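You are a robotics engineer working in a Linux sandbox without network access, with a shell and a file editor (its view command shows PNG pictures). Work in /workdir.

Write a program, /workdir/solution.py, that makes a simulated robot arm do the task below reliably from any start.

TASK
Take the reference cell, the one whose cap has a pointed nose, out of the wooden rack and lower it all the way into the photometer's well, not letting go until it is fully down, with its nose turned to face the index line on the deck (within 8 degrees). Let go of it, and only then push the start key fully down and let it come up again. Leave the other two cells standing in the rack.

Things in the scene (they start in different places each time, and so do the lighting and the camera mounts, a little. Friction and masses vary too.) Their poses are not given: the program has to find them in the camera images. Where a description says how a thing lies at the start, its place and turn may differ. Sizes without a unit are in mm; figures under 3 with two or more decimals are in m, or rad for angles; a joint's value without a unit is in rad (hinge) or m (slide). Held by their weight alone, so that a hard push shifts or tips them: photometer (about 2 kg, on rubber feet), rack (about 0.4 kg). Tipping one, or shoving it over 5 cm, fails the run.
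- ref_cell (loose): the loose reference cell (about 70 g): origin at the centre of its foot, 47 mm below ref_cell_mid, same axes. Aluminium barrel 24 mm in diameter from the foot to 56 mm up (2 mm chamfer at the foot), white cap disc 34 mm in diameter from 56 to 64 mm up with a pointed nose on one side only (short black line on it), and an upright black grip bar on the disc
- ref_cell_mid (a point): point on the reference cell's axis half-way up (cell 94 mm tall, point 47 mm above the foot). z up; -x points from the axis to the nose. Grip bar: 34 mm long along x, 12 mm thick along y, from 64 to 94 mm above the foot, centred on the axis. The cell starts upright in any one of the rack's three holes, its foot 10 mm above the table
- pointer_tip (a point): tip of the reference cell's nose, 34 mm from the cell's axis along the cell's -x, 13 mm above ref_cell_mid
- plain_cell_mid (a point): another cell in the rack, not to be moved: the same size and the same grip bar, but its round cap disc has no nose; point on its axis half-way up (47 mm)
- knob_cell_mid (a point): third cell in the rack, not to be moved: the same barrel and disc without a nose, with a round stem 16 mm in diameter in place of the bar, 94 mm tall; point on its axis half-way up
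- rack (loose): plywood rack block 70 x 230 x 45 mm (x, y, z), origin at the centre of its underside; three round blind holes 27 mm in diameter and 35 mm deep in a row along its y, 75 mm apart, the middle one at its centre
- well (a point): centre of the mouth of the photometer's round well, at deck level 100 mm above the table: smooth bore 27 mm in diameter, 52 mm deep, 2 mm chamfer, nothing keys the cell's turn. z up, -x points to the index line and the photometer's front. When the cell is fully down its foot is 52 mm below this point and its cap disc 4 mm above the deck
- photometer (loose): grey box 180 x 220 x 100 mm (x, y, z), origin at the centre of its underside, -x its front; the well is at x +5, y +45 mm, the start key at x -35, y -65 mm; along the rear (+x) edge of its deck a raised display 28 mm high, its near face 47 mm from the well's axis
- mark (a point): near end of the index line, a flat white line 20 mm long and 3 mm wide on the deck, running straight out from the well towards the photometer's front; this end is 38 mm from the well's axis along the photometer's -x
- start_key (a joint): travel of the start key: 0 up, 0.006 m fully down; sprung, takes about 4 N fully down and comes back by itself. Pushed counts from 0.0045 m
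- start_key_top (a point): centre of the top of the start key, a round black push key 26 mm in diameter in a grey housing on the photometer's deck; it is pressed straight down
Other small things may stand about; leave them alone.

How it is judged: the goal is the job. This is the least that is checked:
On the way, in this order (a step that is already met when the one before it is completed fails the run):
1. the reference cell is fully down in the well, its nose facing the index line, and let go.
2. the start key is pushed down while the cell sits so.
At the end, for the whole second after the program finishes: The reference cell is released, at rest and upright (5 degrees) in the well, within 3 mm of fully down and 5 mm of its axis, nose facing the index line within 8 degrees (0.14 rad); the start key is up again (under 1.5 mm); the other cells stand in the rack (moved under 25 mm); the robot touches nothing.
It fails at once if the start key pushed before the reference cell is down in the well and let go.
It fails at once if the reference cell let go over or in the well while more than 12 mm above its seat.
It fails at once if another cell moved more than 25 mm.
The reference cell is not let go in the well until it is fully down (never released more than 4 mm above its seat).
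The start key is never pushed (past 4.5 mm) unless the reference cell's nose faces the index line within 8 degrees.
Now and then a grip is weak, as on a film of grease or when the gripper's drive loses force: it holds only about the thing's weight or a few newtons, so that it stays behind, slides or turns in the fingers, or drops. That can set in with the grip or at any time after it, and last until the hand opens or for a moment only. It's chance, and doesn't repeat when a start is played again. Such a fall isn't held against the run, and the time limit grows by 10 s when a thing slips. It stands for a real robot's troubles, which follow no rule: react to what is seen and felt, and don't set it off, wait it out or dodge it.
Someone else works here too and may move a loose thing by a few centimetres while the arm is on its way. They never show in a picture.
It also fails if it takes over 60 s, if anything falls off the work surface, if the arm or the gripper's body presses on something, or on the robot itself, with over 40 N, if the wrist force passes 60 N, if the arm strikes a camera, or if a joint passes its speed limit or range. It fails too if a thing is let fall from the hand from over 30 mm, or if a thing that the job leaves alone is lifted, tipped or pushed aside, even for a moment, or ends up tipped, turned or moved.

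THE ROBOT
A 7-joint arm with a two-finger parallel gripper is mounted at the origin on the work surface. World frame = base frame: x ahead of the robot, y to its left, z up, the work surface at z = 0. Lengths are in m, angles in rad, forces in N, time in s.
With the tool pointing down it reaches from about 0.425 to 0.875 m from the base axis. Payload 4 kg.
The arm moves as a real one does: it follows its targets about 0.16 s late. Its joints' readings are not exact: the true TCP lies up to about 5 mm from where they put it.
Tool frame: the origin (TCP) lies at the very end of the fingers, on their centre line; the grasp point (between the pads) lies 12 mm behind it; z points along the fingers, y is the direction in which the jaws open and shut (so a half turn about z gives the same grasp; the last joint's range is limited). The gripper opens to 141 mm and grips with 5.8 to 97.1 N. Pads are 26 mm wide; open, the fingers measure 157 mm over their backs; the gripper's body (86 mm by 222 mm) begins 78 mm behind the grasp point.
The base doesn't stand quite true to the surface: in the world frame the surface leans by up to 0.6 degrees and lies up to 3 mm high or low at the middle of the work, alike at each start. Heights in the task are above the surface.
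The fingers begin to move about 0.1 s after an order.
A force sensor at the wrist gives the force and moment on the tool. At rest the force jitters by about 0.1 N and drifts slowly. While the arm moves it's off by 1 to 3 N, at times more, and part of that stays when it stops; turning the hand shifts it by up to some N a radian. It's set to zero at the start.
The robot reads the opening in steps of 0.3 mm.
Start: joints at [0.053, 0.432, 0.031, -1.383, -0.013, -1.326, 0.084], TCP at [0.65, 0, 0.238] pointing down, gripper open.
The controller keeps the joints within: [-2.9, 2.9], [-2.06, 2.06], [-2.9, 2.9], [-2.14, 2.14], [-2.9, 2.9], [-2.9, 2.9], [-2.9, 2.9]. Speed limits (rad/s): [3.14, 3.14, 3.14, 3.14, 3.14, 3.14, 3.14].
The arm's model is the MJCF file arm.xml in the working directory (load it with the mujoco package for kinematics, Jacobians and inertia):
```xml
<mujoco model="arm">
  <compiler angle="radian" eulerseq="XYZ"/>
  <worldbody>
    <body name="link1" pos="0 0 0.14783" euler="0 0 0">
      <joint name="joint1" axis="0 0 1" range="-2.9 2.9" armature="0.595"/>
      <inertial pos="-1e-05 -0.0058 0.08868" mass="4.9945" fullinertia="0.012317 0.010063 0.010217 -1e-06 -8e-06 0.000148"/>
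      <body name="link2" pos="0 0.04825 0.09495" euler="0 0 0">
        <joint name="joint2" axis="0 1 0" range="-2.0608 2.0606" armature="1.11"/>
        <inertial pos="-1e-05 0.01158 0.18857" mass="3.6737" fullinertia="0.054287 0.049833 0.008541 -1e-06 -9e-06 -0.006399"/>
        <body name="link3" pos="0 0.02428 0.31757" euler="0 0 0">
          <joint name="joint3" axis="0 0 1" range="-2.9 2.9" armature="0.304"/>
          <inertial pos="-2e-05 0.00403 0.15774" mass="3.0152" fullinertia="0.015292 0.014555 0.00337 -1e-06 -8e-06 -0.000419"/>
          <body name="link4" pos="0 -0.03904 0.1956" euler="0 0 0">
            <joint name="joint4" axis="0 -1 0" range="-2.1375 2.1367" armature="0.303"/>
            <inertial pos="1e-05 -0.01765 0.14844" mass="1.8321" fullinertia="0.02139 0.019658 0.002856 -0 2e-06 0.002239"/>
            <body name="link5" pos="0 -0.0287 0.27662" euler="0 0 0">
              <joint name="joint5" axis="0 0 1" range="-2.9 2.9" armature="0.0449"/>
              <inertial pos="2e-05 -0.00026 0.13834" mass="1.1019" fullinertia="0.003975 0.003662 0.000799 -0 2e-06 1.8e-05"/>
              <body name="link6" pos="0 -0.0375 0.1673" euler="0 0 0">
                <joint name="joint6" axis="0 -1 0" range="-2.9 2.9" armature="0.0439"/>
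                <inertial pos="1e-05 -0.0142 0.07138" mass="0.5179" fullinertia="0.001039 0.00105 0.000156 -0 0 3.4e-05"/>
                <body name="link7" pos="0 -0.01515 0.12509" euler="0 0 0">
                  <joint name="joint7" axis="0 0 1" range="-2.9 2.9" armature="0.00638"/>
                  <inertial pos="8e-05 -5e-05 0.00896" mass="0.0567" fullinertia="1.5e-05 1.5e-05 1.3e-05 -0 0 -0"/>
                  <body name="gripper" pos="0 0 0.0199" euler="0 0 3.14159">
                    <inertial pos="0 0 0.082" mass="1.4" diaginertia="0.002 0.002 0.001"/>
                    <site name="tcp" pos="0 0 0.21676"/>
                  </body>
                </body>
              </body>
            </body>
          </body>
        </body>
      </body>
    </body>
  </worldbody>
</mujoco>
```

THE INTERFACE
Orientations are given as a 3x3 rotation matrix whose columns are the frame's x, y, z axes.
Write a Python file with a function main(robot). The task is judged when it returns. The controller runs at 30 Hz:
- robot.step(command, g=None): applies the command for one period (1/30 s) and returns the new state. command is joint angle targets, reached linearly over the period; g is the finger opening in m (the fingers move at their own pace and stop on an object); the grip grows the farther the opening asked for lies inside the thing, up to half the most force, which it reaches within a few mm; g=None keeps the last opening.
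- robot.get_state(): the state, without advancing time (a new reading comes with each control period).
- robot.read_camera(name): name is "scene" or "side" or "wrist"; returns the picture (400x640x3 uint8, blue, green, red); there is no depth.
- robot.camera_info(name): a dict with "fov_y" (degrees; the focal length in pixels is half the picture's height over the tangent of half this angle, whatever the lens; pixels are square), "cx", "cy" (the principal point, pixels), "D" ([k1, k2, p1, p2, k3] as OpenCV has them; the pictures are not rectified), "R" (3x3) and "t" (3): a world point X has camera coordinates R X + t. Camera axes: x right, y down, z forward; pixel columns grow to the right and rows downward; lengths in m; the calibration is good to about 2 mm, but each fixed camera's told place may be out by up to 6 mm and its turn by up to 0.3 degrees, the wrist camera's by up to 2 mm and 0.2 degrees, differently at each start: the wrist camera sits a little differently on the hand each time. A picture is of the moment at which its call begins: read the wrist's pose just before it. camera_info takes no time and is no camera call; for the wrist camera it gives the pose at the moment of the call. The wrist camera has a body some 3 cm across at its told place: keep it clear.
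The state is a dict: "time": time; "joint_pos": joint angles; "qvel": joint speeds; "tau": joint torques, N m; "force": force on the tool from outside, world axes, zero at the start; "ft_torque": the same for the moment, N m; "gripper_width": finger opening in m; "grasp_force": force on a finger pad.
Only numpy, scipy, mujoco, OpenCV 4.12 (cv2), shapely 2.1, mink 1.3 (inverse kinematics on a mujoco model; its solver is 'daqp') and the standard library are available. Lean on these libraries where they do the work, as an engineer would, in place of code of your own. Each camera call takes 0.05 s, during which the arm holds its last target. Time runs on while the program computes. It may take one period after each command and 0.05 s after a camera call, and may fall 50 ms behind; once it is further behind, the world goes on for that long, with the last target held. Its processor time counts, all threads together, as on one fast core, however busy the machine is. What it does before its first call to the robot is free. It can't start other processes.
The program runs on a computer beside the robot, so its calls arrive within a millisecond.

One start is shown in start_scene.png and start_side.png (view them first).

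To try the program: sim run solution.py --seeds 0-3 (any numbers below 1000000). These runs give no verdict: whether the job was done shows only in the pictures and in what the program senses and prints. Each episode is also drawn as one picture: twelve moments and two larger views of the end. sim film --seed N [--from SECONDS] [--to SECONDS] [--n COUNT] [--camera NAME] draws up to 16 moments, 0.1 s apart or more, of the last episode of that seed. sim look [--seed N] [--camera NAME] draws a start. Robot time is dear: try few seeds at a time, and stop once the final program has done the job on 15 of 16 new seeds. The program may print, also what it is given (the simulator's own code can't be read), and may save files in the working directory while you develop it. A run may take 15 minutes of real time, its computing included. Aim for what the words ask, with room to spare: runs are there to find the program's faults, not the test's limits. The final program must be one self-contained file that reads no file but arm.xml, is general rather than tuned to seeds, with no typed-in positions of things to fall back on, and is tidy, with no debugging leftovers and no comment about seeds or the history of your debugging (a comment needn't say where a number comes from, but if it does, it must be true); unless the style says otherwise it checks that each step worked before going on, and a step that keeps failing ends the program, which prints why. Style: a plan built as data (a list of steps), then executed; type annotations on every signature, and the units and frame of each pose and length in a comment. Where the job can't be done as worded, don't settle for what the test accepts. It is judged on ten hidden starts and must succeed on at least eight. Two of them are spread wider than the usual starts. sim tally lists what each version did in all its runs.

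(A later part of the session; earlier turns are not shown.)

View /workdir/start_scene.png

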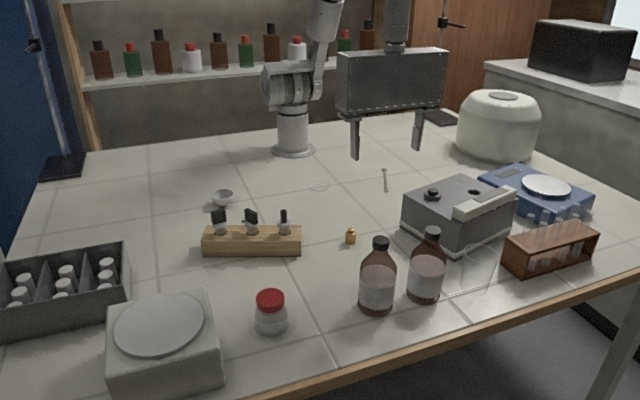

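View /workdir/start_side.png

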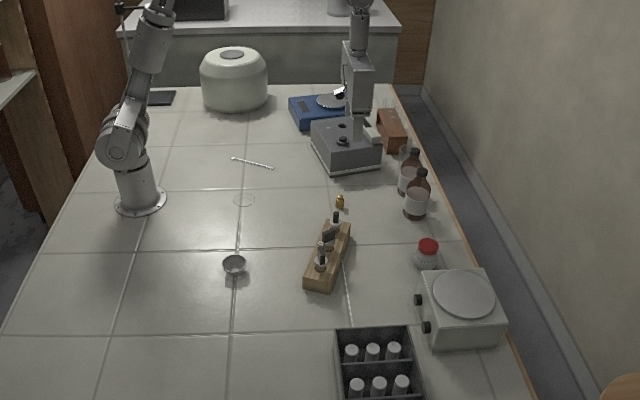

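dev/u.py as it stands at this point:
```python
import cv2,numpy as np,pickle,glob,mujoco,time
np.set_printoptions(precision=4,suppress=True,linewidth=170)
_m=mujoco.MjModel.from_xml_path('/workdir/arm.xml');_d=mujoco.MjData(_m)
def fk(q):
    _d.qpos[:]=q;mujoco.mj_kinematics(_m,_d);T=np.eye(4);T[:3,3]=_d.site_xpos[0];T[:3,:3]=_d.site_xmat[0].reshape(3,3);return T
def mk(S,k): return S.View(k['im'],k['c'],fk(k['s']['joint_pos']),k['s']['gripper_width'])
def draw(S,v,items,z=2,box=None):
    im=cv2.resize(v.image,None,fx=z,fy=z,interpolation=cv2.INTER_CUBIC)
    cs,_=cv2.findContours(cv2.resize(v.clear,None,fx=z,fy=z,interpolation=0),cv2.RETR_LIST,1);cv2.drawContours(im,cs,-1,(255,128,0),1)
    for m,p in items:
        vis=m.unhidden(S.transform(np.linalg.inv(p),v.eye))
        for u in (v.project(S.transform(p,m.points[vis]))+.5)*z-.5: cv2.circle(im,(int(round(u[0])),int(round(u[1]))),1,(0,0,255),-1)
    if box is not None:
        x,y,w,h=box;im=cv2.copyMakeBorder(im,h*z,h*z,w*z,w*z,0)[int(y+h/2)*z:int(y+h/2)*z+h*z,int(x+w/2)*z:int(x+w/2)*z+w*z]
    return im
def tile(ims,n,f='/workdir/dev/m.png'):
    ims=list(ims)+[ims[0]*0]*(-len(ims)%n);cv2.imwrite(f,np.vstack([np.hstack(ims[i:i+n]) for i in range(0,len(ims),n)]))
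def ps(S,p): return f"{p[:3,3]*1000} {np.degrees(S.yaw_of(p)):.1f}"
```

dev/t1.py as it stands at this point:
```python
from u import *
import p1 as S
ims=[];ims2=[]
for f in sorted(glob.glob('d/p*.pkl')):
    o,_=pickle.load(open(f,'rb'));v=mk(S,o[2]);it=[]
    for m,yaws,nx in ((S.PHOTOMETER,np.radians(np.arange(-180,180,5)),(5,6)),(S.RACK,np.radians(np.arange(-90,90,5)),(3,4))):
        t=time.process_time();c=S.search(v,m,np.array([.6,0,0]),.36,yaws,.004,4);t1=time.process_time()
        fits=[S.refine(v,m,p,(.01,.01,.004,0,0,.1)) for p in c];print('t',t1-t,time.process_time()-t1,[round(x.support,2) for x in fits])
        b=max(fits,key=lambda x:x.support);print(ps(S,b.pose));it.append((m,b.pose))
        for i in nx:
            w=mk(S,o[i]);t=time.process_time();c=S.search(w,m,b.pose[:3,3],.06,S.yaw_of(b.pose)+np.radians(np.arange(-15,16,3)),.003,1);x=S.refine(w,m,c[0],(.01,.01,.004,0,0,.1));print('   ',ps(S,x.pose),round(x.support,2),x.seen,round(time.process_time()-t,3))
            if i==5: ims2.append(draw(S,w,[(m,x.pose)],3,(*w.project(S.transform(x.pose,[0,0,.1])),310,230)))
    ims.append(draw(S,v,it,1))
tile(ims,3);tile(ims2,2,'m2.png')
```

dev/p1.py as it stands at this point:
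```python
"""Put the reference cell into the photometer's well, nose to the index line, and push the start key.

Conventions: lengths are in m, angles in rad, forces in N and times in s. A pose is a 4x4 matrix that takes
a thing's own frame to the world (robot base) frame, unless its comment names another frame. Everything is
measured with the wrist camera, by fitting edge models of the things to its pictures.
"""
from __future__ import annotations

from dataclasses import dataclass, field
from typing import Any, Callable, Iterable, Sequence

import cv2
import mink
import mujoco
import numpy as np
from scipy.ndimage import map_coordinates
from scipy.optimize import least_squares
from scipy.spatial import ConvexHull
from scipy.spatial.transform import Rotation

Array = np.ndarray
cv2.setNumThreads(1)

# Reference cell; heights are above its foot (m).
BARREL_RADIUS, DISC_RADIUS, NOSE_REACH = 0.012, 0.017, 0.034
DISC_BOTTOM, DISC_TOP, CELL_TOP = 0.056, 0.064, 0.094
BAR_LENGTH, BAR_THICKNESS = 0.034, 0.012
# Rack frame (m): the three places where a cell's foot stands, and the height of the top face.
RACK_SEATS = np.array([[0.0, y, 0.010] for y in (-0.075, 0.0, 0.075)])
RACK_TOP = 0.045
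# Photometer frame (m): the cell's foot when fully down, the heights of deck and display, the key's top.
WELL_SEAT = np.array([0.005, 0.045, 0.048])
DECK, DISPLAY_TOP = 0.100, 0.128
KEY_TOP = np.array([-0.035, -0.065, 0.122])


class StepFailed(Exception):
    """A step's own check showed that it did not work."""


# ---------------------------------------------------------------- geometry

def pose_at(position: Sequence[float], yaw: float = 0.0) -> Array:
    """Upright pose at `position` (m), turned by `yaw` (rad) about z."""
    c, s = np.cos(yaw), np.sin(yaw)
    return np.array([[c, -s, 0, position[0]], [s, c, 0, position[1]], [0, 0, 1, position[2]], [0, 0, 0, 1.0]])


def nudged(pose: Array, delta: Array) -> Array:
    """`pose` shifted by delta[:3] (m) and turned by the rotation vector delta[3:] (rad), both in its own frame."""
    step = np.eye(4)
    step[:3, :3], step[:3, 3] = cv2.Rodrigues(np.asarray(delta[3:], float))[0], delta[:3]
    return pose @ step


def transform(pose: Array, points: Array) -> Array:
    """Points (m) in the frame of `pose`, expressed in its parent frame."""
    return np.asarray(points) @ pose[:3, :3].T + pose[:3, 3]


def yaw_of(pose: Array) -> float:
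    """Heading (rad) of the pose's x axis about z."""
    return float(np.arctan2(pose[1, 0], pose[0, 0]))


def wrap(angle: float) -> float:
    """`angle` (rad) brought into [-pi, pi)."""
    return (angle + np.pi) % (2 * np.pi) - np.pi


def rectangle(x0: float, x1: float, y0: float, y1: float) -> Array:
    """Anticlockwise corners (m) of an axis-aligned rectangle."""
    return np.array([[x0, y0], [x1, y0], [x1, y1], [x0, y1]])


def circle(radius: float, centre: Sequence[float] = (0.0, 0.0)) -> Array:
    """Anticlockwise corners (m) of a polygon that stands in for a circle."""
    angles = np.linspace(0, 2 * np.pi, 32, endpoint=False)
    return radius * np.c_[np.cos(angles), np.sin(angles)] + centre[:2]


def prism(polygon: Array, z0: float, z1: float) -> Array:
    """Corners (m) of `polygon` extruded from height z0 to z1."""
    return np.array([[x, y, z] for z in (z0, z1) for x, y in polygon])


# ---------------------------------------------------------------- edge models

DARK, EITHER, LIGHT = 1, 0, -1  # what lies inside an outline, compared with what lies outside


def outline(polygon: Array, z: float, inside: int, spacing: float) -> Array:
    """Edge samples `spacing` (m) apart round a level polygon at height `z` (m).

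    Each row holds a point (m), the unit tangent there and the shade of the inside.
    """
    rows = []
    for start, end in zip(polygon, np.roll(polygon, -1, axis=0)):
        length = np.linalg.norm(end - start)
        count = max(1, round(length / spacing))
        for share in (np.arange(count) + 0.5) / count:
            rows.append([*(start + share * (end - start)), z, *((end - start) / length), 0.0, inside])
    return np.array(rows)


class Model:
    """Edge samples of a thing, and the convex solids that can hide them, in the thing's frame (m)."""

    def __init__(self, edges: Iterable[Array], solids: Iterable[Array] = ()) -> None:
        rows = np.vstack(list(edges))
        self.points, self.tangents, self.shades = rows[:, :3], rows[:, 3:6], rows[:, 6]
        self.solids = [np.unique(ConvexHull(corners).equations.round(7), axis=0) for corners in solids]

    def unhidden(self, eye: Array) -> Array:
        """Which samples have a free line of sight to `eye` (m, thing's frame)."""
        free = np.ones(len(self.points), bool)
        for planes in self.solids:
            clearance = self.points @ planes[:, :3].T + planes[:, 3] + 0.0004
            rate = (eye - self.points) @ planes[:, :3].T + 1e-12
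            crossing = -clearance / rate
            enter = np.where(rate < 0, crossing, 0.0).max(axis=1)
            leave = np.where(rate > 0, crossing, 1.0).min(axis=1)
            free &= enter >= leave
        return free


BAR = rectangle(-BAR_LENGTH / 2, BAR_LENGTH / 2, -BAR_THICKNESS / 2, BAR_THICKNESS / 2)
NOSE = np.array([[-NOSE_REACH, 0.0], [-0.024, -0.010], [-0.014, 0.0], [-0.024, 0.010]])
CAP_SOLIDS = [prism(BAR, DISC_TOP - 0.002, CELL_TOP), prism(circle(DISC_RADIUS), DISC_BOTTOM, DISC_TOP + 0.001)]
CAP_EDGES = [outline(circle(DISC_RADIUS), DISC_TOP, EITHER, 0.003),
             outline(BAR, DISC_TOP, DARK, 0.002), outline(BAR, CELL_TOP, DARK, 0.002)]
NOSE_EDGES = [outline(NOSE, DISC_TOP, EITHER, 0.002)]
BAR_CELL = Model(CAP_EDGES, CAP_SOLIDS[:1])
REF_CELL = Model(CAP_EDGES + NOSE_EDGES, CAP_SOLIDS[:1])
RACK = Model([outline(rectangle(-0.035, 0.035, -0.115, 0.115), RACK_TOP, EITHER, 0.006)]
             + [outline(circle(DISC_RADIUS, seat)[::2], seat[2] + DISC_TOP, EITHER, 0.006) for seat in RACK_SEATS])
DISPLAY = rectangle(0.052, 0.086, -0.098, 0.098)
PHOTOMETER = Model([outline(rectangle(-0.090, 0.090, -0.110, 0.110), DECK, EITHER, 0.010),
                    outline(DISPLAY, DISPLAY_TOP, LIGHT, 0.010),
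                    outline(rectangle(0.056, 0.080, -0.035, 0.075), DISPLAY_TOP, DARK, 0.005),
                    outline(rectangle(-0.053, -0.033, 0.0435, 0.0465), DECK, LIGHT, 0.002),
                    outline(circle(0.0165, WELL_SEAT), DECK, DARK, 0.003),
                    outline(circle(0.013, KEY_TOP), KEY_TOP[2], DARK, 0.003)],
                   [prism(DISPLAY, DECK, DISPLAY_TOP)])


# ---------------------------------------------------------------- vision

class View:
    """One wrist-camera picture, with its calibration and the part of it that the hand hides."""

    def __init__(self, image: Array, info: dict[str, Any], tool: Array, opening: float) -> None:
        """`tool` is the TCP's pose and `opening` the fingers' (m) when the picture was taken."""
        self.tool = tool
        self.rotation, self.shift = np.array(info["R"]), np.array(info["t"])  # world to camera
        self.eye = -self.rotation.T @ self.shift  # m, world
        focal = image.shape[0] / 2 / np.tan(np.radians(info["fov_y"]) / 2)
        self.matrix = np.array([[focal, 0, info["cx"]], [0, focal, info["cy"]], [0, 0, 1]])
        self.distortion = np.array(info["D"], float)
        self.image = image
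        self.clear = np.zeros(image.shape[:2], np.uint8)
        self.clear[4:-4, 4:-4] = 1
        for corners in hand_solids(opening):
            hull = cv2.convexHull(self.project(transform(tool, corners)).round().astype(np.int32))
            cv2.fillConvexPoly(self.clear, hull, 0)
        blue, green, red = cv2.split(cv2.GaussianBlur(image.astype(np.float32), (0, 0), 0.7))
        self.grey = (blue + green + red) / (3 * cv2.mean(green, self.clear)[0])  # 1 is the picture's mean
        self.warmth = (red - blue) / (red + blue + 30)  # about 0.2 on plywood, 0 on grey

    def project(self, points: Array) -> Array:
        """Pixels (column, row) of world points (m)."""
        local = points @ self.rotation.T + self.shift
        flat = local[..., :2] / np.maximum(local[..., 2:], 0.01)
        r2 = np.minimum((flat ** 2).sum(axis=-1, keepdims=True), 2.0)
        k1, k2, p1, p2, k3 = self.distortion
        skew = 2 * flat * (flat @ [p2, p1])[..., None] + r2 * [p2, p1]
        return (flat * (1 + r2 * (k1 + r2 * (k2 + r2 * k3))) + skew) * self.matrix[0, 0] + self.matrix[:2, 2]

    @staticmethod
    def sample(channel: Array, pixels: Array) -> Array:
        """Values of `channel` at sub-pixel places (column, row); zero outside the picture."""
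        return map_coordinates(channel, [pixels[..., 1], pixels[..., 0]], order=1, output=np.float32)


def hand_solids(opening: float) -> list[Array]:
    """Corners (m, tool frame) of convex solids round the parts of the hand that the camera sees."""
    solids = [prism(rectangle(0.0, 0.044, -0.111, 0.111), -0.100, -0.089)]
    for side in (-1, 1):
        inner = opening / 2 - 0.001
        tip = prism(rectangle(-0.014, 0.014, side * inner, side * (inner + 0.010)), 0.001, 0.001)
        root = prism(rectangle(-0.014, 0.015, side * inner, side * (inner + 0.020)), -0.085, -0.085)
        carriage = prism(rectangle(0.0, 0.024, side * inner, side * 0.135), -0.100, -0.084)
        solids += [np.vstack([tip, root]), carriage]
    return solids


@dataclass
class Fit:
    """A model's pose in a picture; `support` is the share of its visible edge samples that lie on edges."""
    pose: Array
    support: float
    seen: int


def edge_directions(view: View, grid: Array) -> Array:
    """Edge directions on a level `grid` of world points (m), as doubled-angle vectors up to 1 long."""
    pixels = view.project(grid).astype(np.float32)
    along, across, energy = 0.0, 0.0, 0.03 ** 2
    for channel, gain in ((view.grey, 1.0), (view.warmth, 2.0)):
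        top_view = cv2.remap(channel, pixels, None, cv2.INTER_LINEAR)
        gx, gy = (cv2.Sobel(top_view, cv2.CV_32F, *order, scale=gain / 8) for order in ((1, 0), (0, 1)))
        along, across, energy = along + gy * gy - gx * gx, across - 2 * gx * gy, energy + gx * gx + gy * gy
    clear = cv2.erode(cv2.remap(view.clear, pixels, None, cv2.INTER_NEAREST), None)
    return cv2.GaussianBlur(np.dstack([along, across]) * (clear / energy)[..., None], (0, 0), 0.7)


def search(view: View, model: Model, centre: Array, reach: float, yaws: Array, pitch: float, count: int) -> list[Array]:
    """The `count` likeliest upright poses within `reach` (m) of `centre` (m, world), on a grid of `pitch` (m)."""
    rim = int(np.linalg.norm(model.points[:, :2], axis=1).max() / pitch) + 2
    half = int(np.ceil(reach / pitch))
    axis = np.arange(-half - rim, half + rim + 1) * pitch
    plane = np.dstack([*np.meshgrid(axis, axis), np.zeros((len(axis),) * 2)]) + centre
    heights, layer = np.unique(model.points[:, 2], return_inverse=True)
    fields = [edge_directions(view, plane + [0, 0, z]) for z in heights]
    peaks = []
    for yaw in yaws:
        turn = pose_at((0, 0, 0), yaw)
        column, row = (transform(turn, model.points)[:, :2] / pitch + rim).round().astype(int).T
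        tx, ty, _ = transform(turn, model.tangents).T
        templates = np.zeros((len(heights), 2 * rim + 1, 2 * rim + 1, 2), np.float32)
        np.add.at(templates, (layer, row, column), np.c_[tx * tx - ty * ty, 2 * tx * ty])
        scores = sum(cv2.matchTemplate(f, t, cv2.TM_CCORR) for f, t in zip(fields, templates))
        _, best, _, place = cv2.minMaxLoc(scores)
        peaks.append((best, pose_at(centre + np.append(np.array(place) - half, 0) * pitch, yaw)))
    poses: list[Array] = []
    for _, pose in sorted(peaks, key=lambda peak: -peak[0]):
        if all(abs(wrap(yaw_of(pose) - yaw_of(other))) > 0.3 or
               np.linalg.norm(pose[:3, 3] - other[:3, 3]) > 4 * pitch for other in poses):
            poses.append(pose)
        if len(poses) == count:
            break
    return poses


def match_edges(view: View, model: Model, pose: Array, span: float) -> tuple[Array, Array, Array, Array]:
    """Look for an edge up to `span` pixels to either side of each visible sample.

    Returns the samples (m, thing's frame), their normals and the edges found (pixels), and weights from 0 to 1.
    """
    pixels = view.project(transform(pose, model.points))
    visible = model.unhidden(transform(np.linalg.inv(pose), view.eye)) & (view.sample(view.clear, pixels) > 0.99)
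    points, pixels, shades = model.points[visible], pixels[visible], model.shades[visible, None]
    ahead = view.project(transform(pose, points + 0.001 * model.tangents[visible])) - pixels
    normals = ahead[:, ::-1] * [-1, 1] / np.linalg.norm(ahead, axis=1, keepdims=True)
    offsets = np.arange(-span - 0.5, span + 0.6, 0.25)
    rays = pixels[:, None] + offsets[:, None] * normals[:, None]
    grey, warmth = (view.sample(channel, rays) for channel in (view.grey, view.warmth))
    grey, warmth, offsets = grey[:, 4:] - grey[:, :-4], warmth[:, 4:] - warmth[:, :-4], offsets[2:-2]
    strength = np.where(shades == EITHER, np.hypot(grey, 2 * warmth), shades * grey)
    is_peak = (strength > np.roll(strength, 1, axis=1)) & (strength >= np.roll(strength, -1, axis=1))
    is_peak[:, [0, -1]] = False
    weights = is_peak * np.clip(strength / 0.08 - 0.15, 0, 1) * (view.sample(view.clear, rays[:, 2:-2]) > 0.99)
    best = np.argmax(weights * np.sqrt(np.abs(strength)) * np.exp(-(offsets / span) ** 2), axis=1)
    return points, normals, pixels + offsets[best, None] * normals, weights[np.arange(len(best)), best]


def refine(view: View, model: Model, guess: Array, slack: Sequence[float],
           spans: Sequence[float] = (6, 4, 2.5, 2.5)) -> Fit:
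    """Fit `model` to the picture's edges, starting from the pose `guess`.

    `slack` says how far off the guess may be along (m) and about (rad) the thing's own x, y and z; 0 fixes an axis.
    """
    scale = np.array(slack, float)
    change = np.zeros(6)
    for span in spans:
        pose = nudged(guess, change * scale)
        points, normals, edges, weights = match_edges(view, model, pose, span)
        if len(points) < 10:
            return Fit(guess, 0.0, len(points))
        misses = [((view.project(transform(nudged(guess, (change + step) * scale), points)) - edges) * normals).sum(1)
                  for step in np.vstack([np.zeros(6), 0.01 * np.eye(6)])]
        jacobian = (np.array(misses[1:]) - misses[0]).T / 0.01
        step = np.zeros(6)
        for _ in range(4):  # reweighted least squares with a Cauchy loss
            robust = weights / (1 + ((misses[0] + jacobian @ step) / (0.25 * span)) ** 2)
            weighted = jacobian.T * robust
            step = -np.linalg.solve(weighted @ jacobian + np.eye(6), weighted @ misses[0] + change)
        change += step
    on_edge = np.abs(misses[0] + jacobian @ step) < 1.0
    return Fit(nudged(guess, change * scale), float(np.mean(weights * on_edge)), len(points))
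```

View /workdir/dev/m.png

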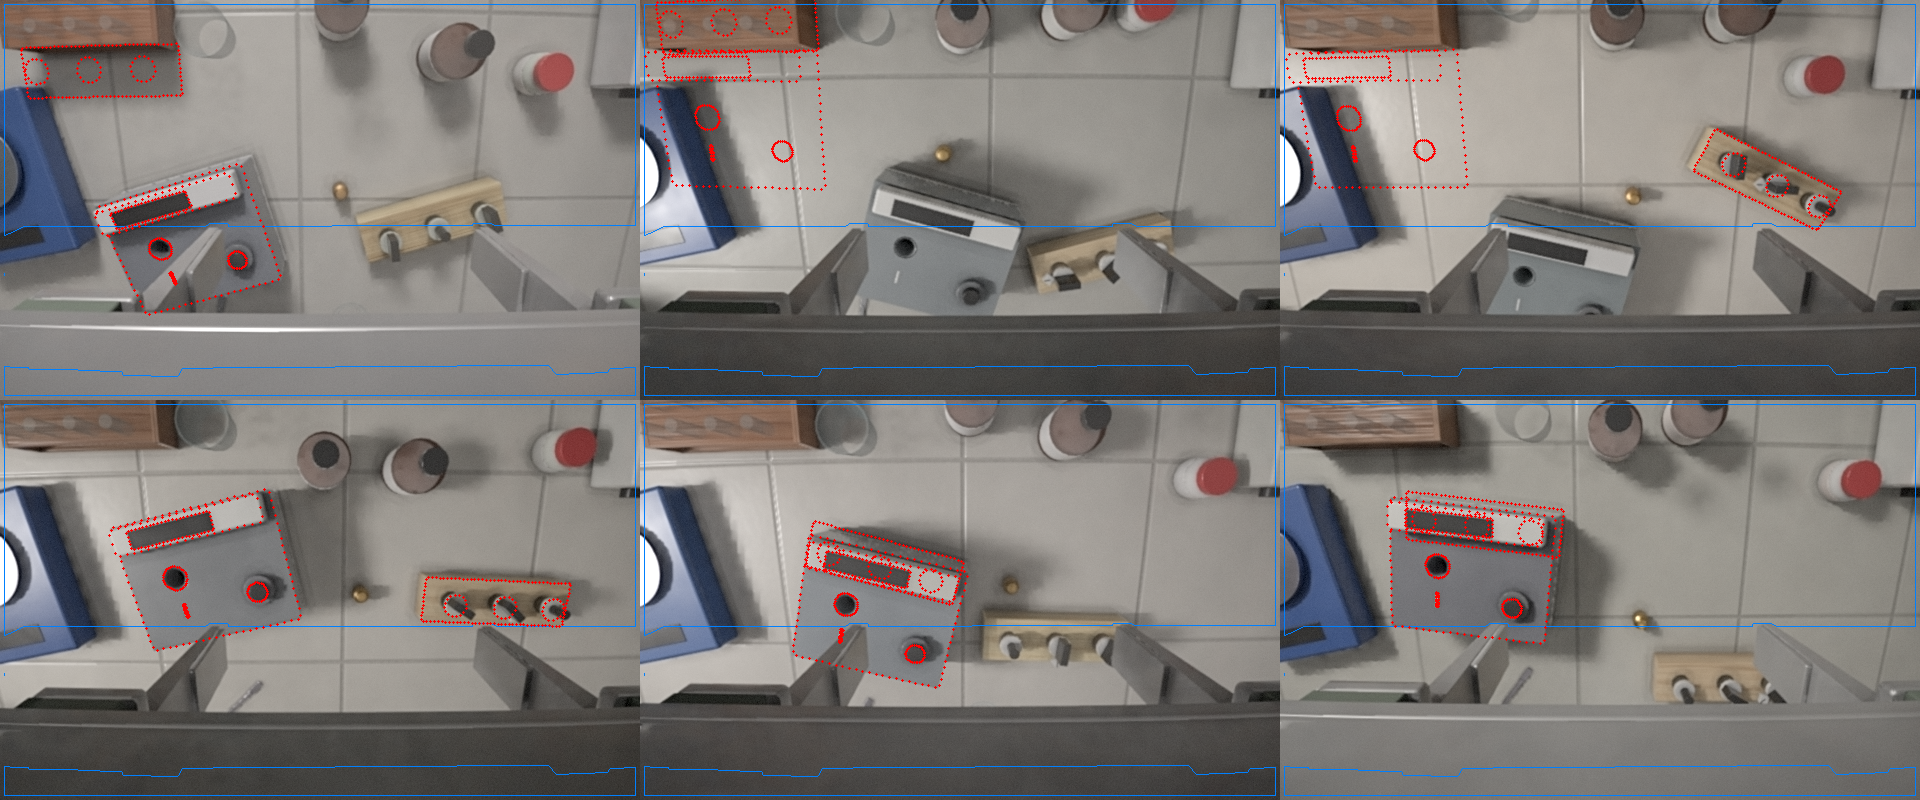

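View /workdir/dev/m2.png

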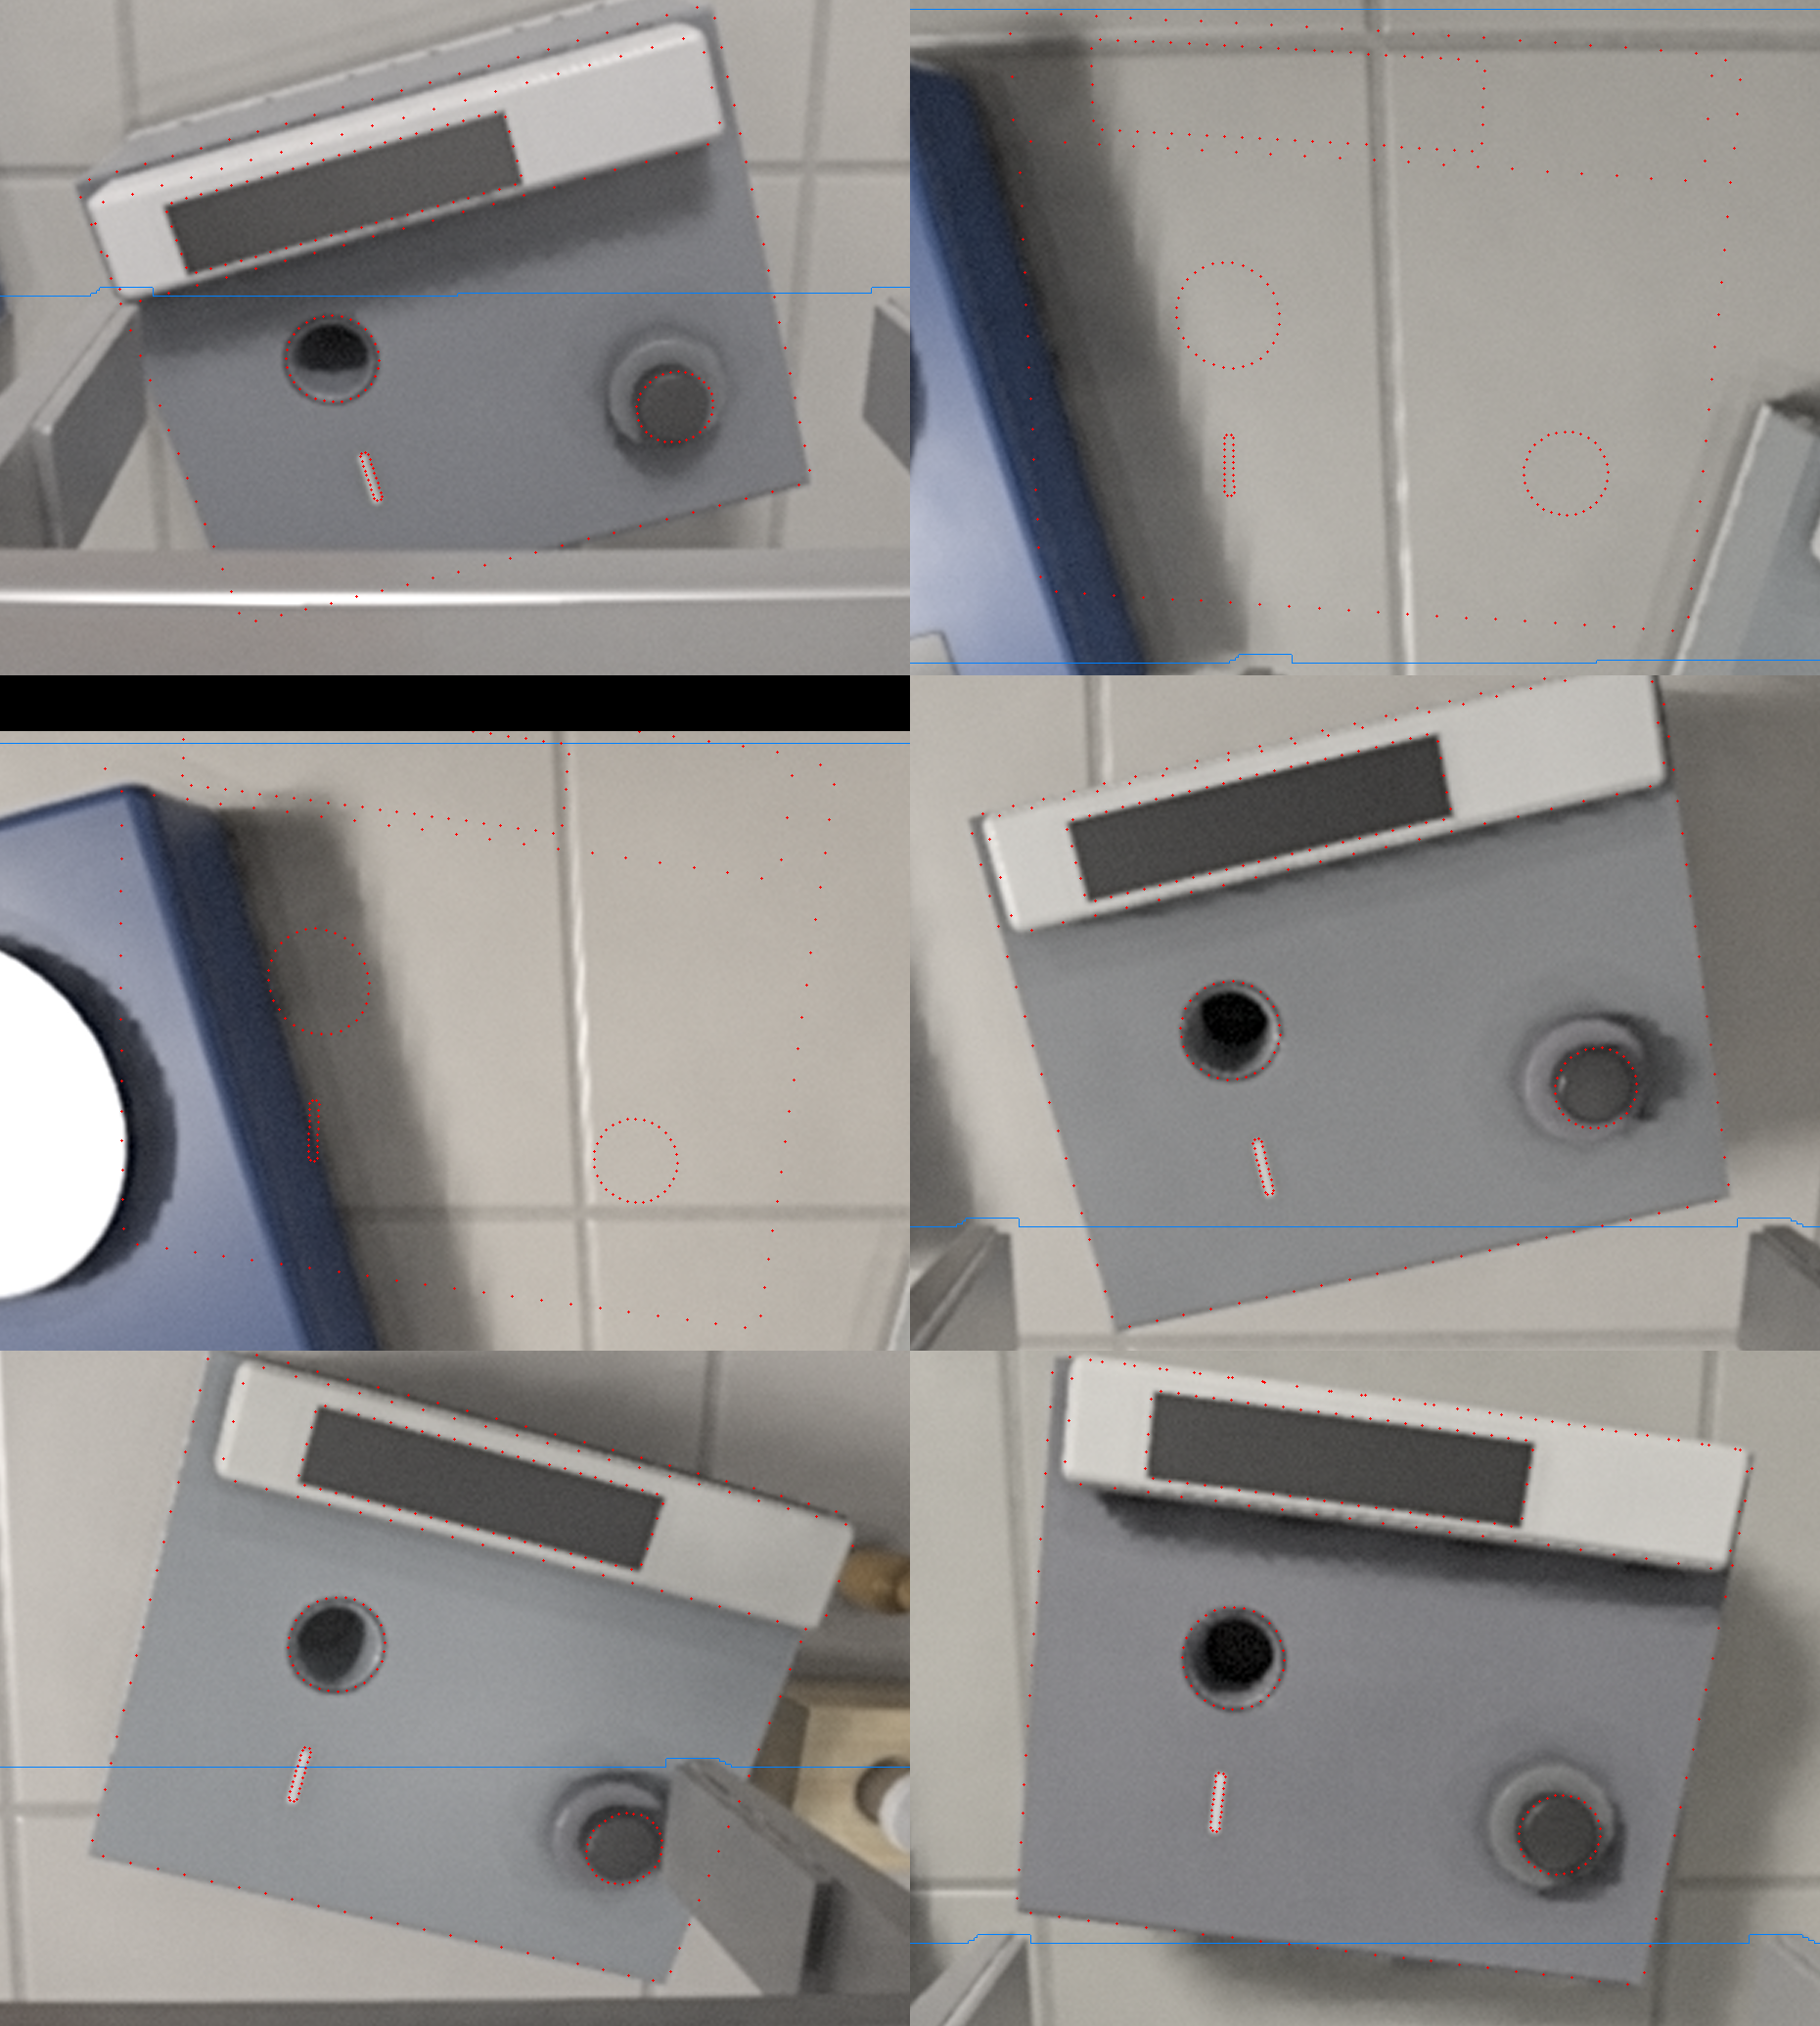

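```bash
cd /workdir/dev; python - <<'E'
s=open('p1.py').read()
s=s.replace("rectangle(0.0, 0.044, -0.111, 0.111), -0.100, -0.089)","rectangle(-0.030, 0.018, -0.111, 0.111), -0.100, -0.089)")
s=s.replace("side * 0.135), -0.100, -0.084)","side * 0.135), -0.100, -0.089)")
s=s.replace("from scipy.ndimage","from scipy import fft\nfrom scipy.ndimage")
s=s.replace('''as doubled-angle vectors up to 1 long."""''','''as complex numbers of twice their angle."""''')
s=s.replace("return cv2.GaussianBlur(np.dstack([along, across]) * (clear / energy)[..., None], (0, 0), 0.7)",
"return cv2.GaussianBlur(np.dstack([along, across]) * (clear / energy)[..., None], (0, 0), 0.7).view(np.complex64)[..., 0]")
s=s.replace("axis = np.arange(-half - rim, half + rim + 1) * pitch","axis = (np.arange(fft.next_fast_len(2 * (half + rim) + 1)) - half - rim) * pitch")
s=s.replace("fields = [edge_directions(view, plane + [0, 0, z]) for z in heights]","spectra = fft.fft2(np.array([edge_directions(view, plane + [0, 0, z]) for z in heights]))")
s=s.replace('''        templates = np.zeros((len(heights), 2 * rim + 1, 2 * rim + 1, 2), np.float32)
        np.add.at(templates, (layer, row, column), np.c_[tx * tx - ty * ty, 2 * tx * ty])
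        scores = sum(cv2.matchTemplate(f, t, cv2.TM_CCORR) for f, t in zip(fields, templates))
        _, best, _, place = cv2.minMaxLoc(scores)''','''        templates = np.zeros((len(heights), 2 * rim + 1, 2 * rim + 1), np.complex64)
        np.add.at(templates, (layer, row, column), (tx + 1j * ty) ** 2)
        scores = fft.ifft2((spectra * fft.fft2(templates, spectra.shape[1:]).conj()).sum(axis=0)).real
        _, best, _, place = cv2.minMaxLoc(scores[:2 * half + 1, :2 * half + 1])''')
s=s.replace('''        blue, green, red = cv2.split(cv2.GaussianBlur(image.astype(np.float32), (0, 0), 0.7))
        self.grey = (blue + green + red) / (3 * cv2.mean(green, self.clear)[0])  # 1 is the picture's mean
        self.warmth = (red - blue) / (red + blue + 30)  # about 0.2 on plywood, 0 on grey
''','''        typical = np.median(image[::8, ::8][self.clear[::8, ::8] > 0], axis=0).astype(np.float32)
        blue, green, red = (cv2.GaussianBlur(channel / level, (0, 0), 0.7)
                            for channel, level in zip(cv2.split(image), typical))
        self.grey = (blue + green + red) / 3  # 1 is the picture's median
        self.warmth = (red - blue) / (red + blue + 0.2)  # 0 on grey
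        self.plywood = ((self.warmth > 0.07) & (green - blue > 0.42 * (red - blue))).astype(np.uint8) * self.clear
''')
s=s.replace('''    @staticmethod
    def sample''','''    def on_plane(self, pixel: Array, z: float) -> Array:
        """World point (m) at height `z` (m) that shows at `pixel` (column, row)."""
        flat = cv2.undistortPoints(np.array([[pixel]], float), self.matrix, self.distortion)[0, 0]
        ray = self.rotation.T @ [*flat, 1.0]
        return self.eye + ray * (z - self.eye[2]) / ray[2]

    @staticmethod
    def sample''')
open('p1.py','w').write(s)
E
cat > t1.py <<'E'
from u import *
import p1 as S
ims=[];ims2=[];data=[]
for f in sorted(glob.glob('d/p*.pkl')):
    o,_=pickle.load(open(f,'rb'));t=time.process_time();v=mk(S,o[2]);it=[];print('view',time.process_time()-t)
    n,l,st,ce=cv2.connectedComponentsWithStats(v.plywood);rc=v.on_plane(ce[1+np.argmax(st[1:,4])],.045)*[1,1,0]
    for m,yaws,nx,c0,r in ((S.PHOTOMETER,np.radians(np.arange(-180,180,5)),(5,6),np.array([.6,0,0]),.36),(S.RACK,np.radians(np.arange(-90,90,5)),(3,4),rc,.06)):
        t=time.process_time();c=S.search(v,m,c0,r,yaws,.004,4);t1=time.process_time()
        fits=[S.refine(v,m,p,(.01,.01,.004,0,0,.1)) for p in c];print('t',t1-t,time.process_time()-t1,[round(x.support,2) for x in fits])
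        b=max(fits,key=lambda x:x.support);print(ps(S,b.pose));it.append((m,b.pose))
        for i in nx:
            w=mk(S,o[i]);t=time.process_time();c=S.search(w,m,b.pose[:3,3],.06,S.yaw_of(b.pose)+np.radians(np.arange(-15,16,3)),.003,1);x=S.refine(w,m,c[0],(.01,.01,.004,0,0,.1));print('   ',ps(S,x.pose),round(x.support,2),x.seen,round(time.process_time()-t,3))
            if i==3: ims2.append(draw(S,w,[(m,x.pose)],3,(*w.project(S.transform(x.pose,[0,0,.05])),310,180)))
            if i>4: data.append((f,i,x.pose))
    v.image=np.where(v.plywood[...,None]>0,np.uint8([0,255,255]),v.image)
    ims.append(draw(S,v,it,1))
tile(ims,3);tile(ims2,2,'m2.png');pickle.dump(data,open('ph.pkl','wb'))
E
python t1.py
```

View /workdir/dev/m.png

View /workdir/dev/m2.png

```text
view 0.010510765000000033
t 0.20722873199999992 0.033916040000000036 [0.56, 0.19, 0.09, 0.15]
[538.2814 204.9592  -2.1613] 16.2
    [538.385  204.748   -3.3634] 15.6 0.66 237 0.021
    [538.062  203.9294  -4.2864] 15.6 0.6 155 0.02
t 0.010595734000000023 0.024178437999999858 [0.54, 0.21, 0.16, 0.15]
[ 548.2146 -163.2707   -6.887 ] 16.8
    [ 548.1149 -163.092    -7.1429] 16.9 0.5 148 0.014
    [ 547.6048 -163.8972   -7.5518] 16.9 0.4 125 0.015
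view 0.004173757
t 0.146666073 0.03472825700000004 [0.78, 0.13, 0.1, 0.07]
[516.7122  53.6205  -2.7288] -16.0
    [516.4136  52.421   -5.4054] -16.3 0.8 199 0.021
    [516.4622  52.4505  -4.2291] -16.4 0.77 120 0.019
t 0.010572408000000033 0.021647192000000093 [0.58, 0.29, 0.2, 0.24]
[ 491.6196 -215.7821   -3.4141] 15.9
    [ 488.8814 -218.6265   -5.8893] 15.3 0.61 148 0.015
    [ 488.9037 -219.0374   -5.6495] 15.4 0.53 116 0.014
view 0.003647455999999938
t 0.143475075 0.032892713999999934 [0.79, 0.1, 0.19, 0.2]
[472.671   85.4049  -2.6645] -13.2
    [471.5879  85.6498  -4.7656] -13.8 0.71 121 0.02
    [521.9799 105.3073  -3.2404] -9.7 0.08 146 0.02
t 0.010180210000000134 0.025778552000000232 [0.55, 0.21, 0.18, 0.18]
[ 617.6715 -243.5198   -6.3738] -24.7
    [ 617.7497 -244.7271   -5.8687] -25.0 0.5 148 0.015
    [ 616.337  -244.7005   -7.9555] -24.7 0.38 120 0.015
view 0.004173757999999861
t 0.14200566400000003 0.03409600099999999 [0.83, 0.14, 0.29, 0.09]
[640.7055 170.2909  -0.4372] 13.0
    [628.1298 191.7537  -3.136 ] 12.9 0.72 268 0.022
    [628.1172 191.3338  -3.5348] 12.9 0.66 261 0.023
t 0.010510534999999877 0.023469604999999838 [0.49, 0.21, 0.18, 0.27]
[ 584.8611 -257.9997   -3.9853] -2.4
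    [ 582.5897 -261.5013   -6.7765] -2.1 0.45 148 0.015
    [ 582.3943 -261.8933   -7.2712] -2.1 0.46 125 0.015
view 0.00427567299999998
t 0.14209288200000003 0.03398990700000004 [0.8, 0.11, 0.12, 0.16]
[581.2636 134.1005  -4.8326] -13.8
    [581.9576 134.3327  -5.0452] -14.1 0.71 249 0.023
    [581.6753 133.5398  -6.3566] -14.2 0.71 207 0.023
t 0.01074364300000008 0.02428139600000012 [0.61, 0.09, 0.13, 0.11]
[ 522.0949 -135.03     -2.3564] -1.6
    [ 519.2053 -136.0775   -6.8043] -1.6 0.54 148 0.015
    [ 519.338  -136.4953   -7.2875] -1.5 0.5 126 0.015
view 0.004208381999999844
t 0.14064094999999988 0.032412757999999986 [0.67, 0.11, 0.13, 0.17]
[641.5949 194.8723  -2.485 ] -7.0
    [641.6603 194.998   -4.6004] -7.2 0.76 268 0.023
    [641.3476 194.5855  -4.4182] -7.3 0.61 234 0.022
t 0.010332596999999666 0.02137060600000007 [0.21, 0.3, 0.12, 0.11]
[ 458.4071 -187.9092    1.0887] 4.3
    [ 447.1557 -192.7257   -1.7319] -0.8 0.34 148 0.014
    [ 447.4551 -193.1185   -2.3179] -0.7 0.3 120 0.015
```

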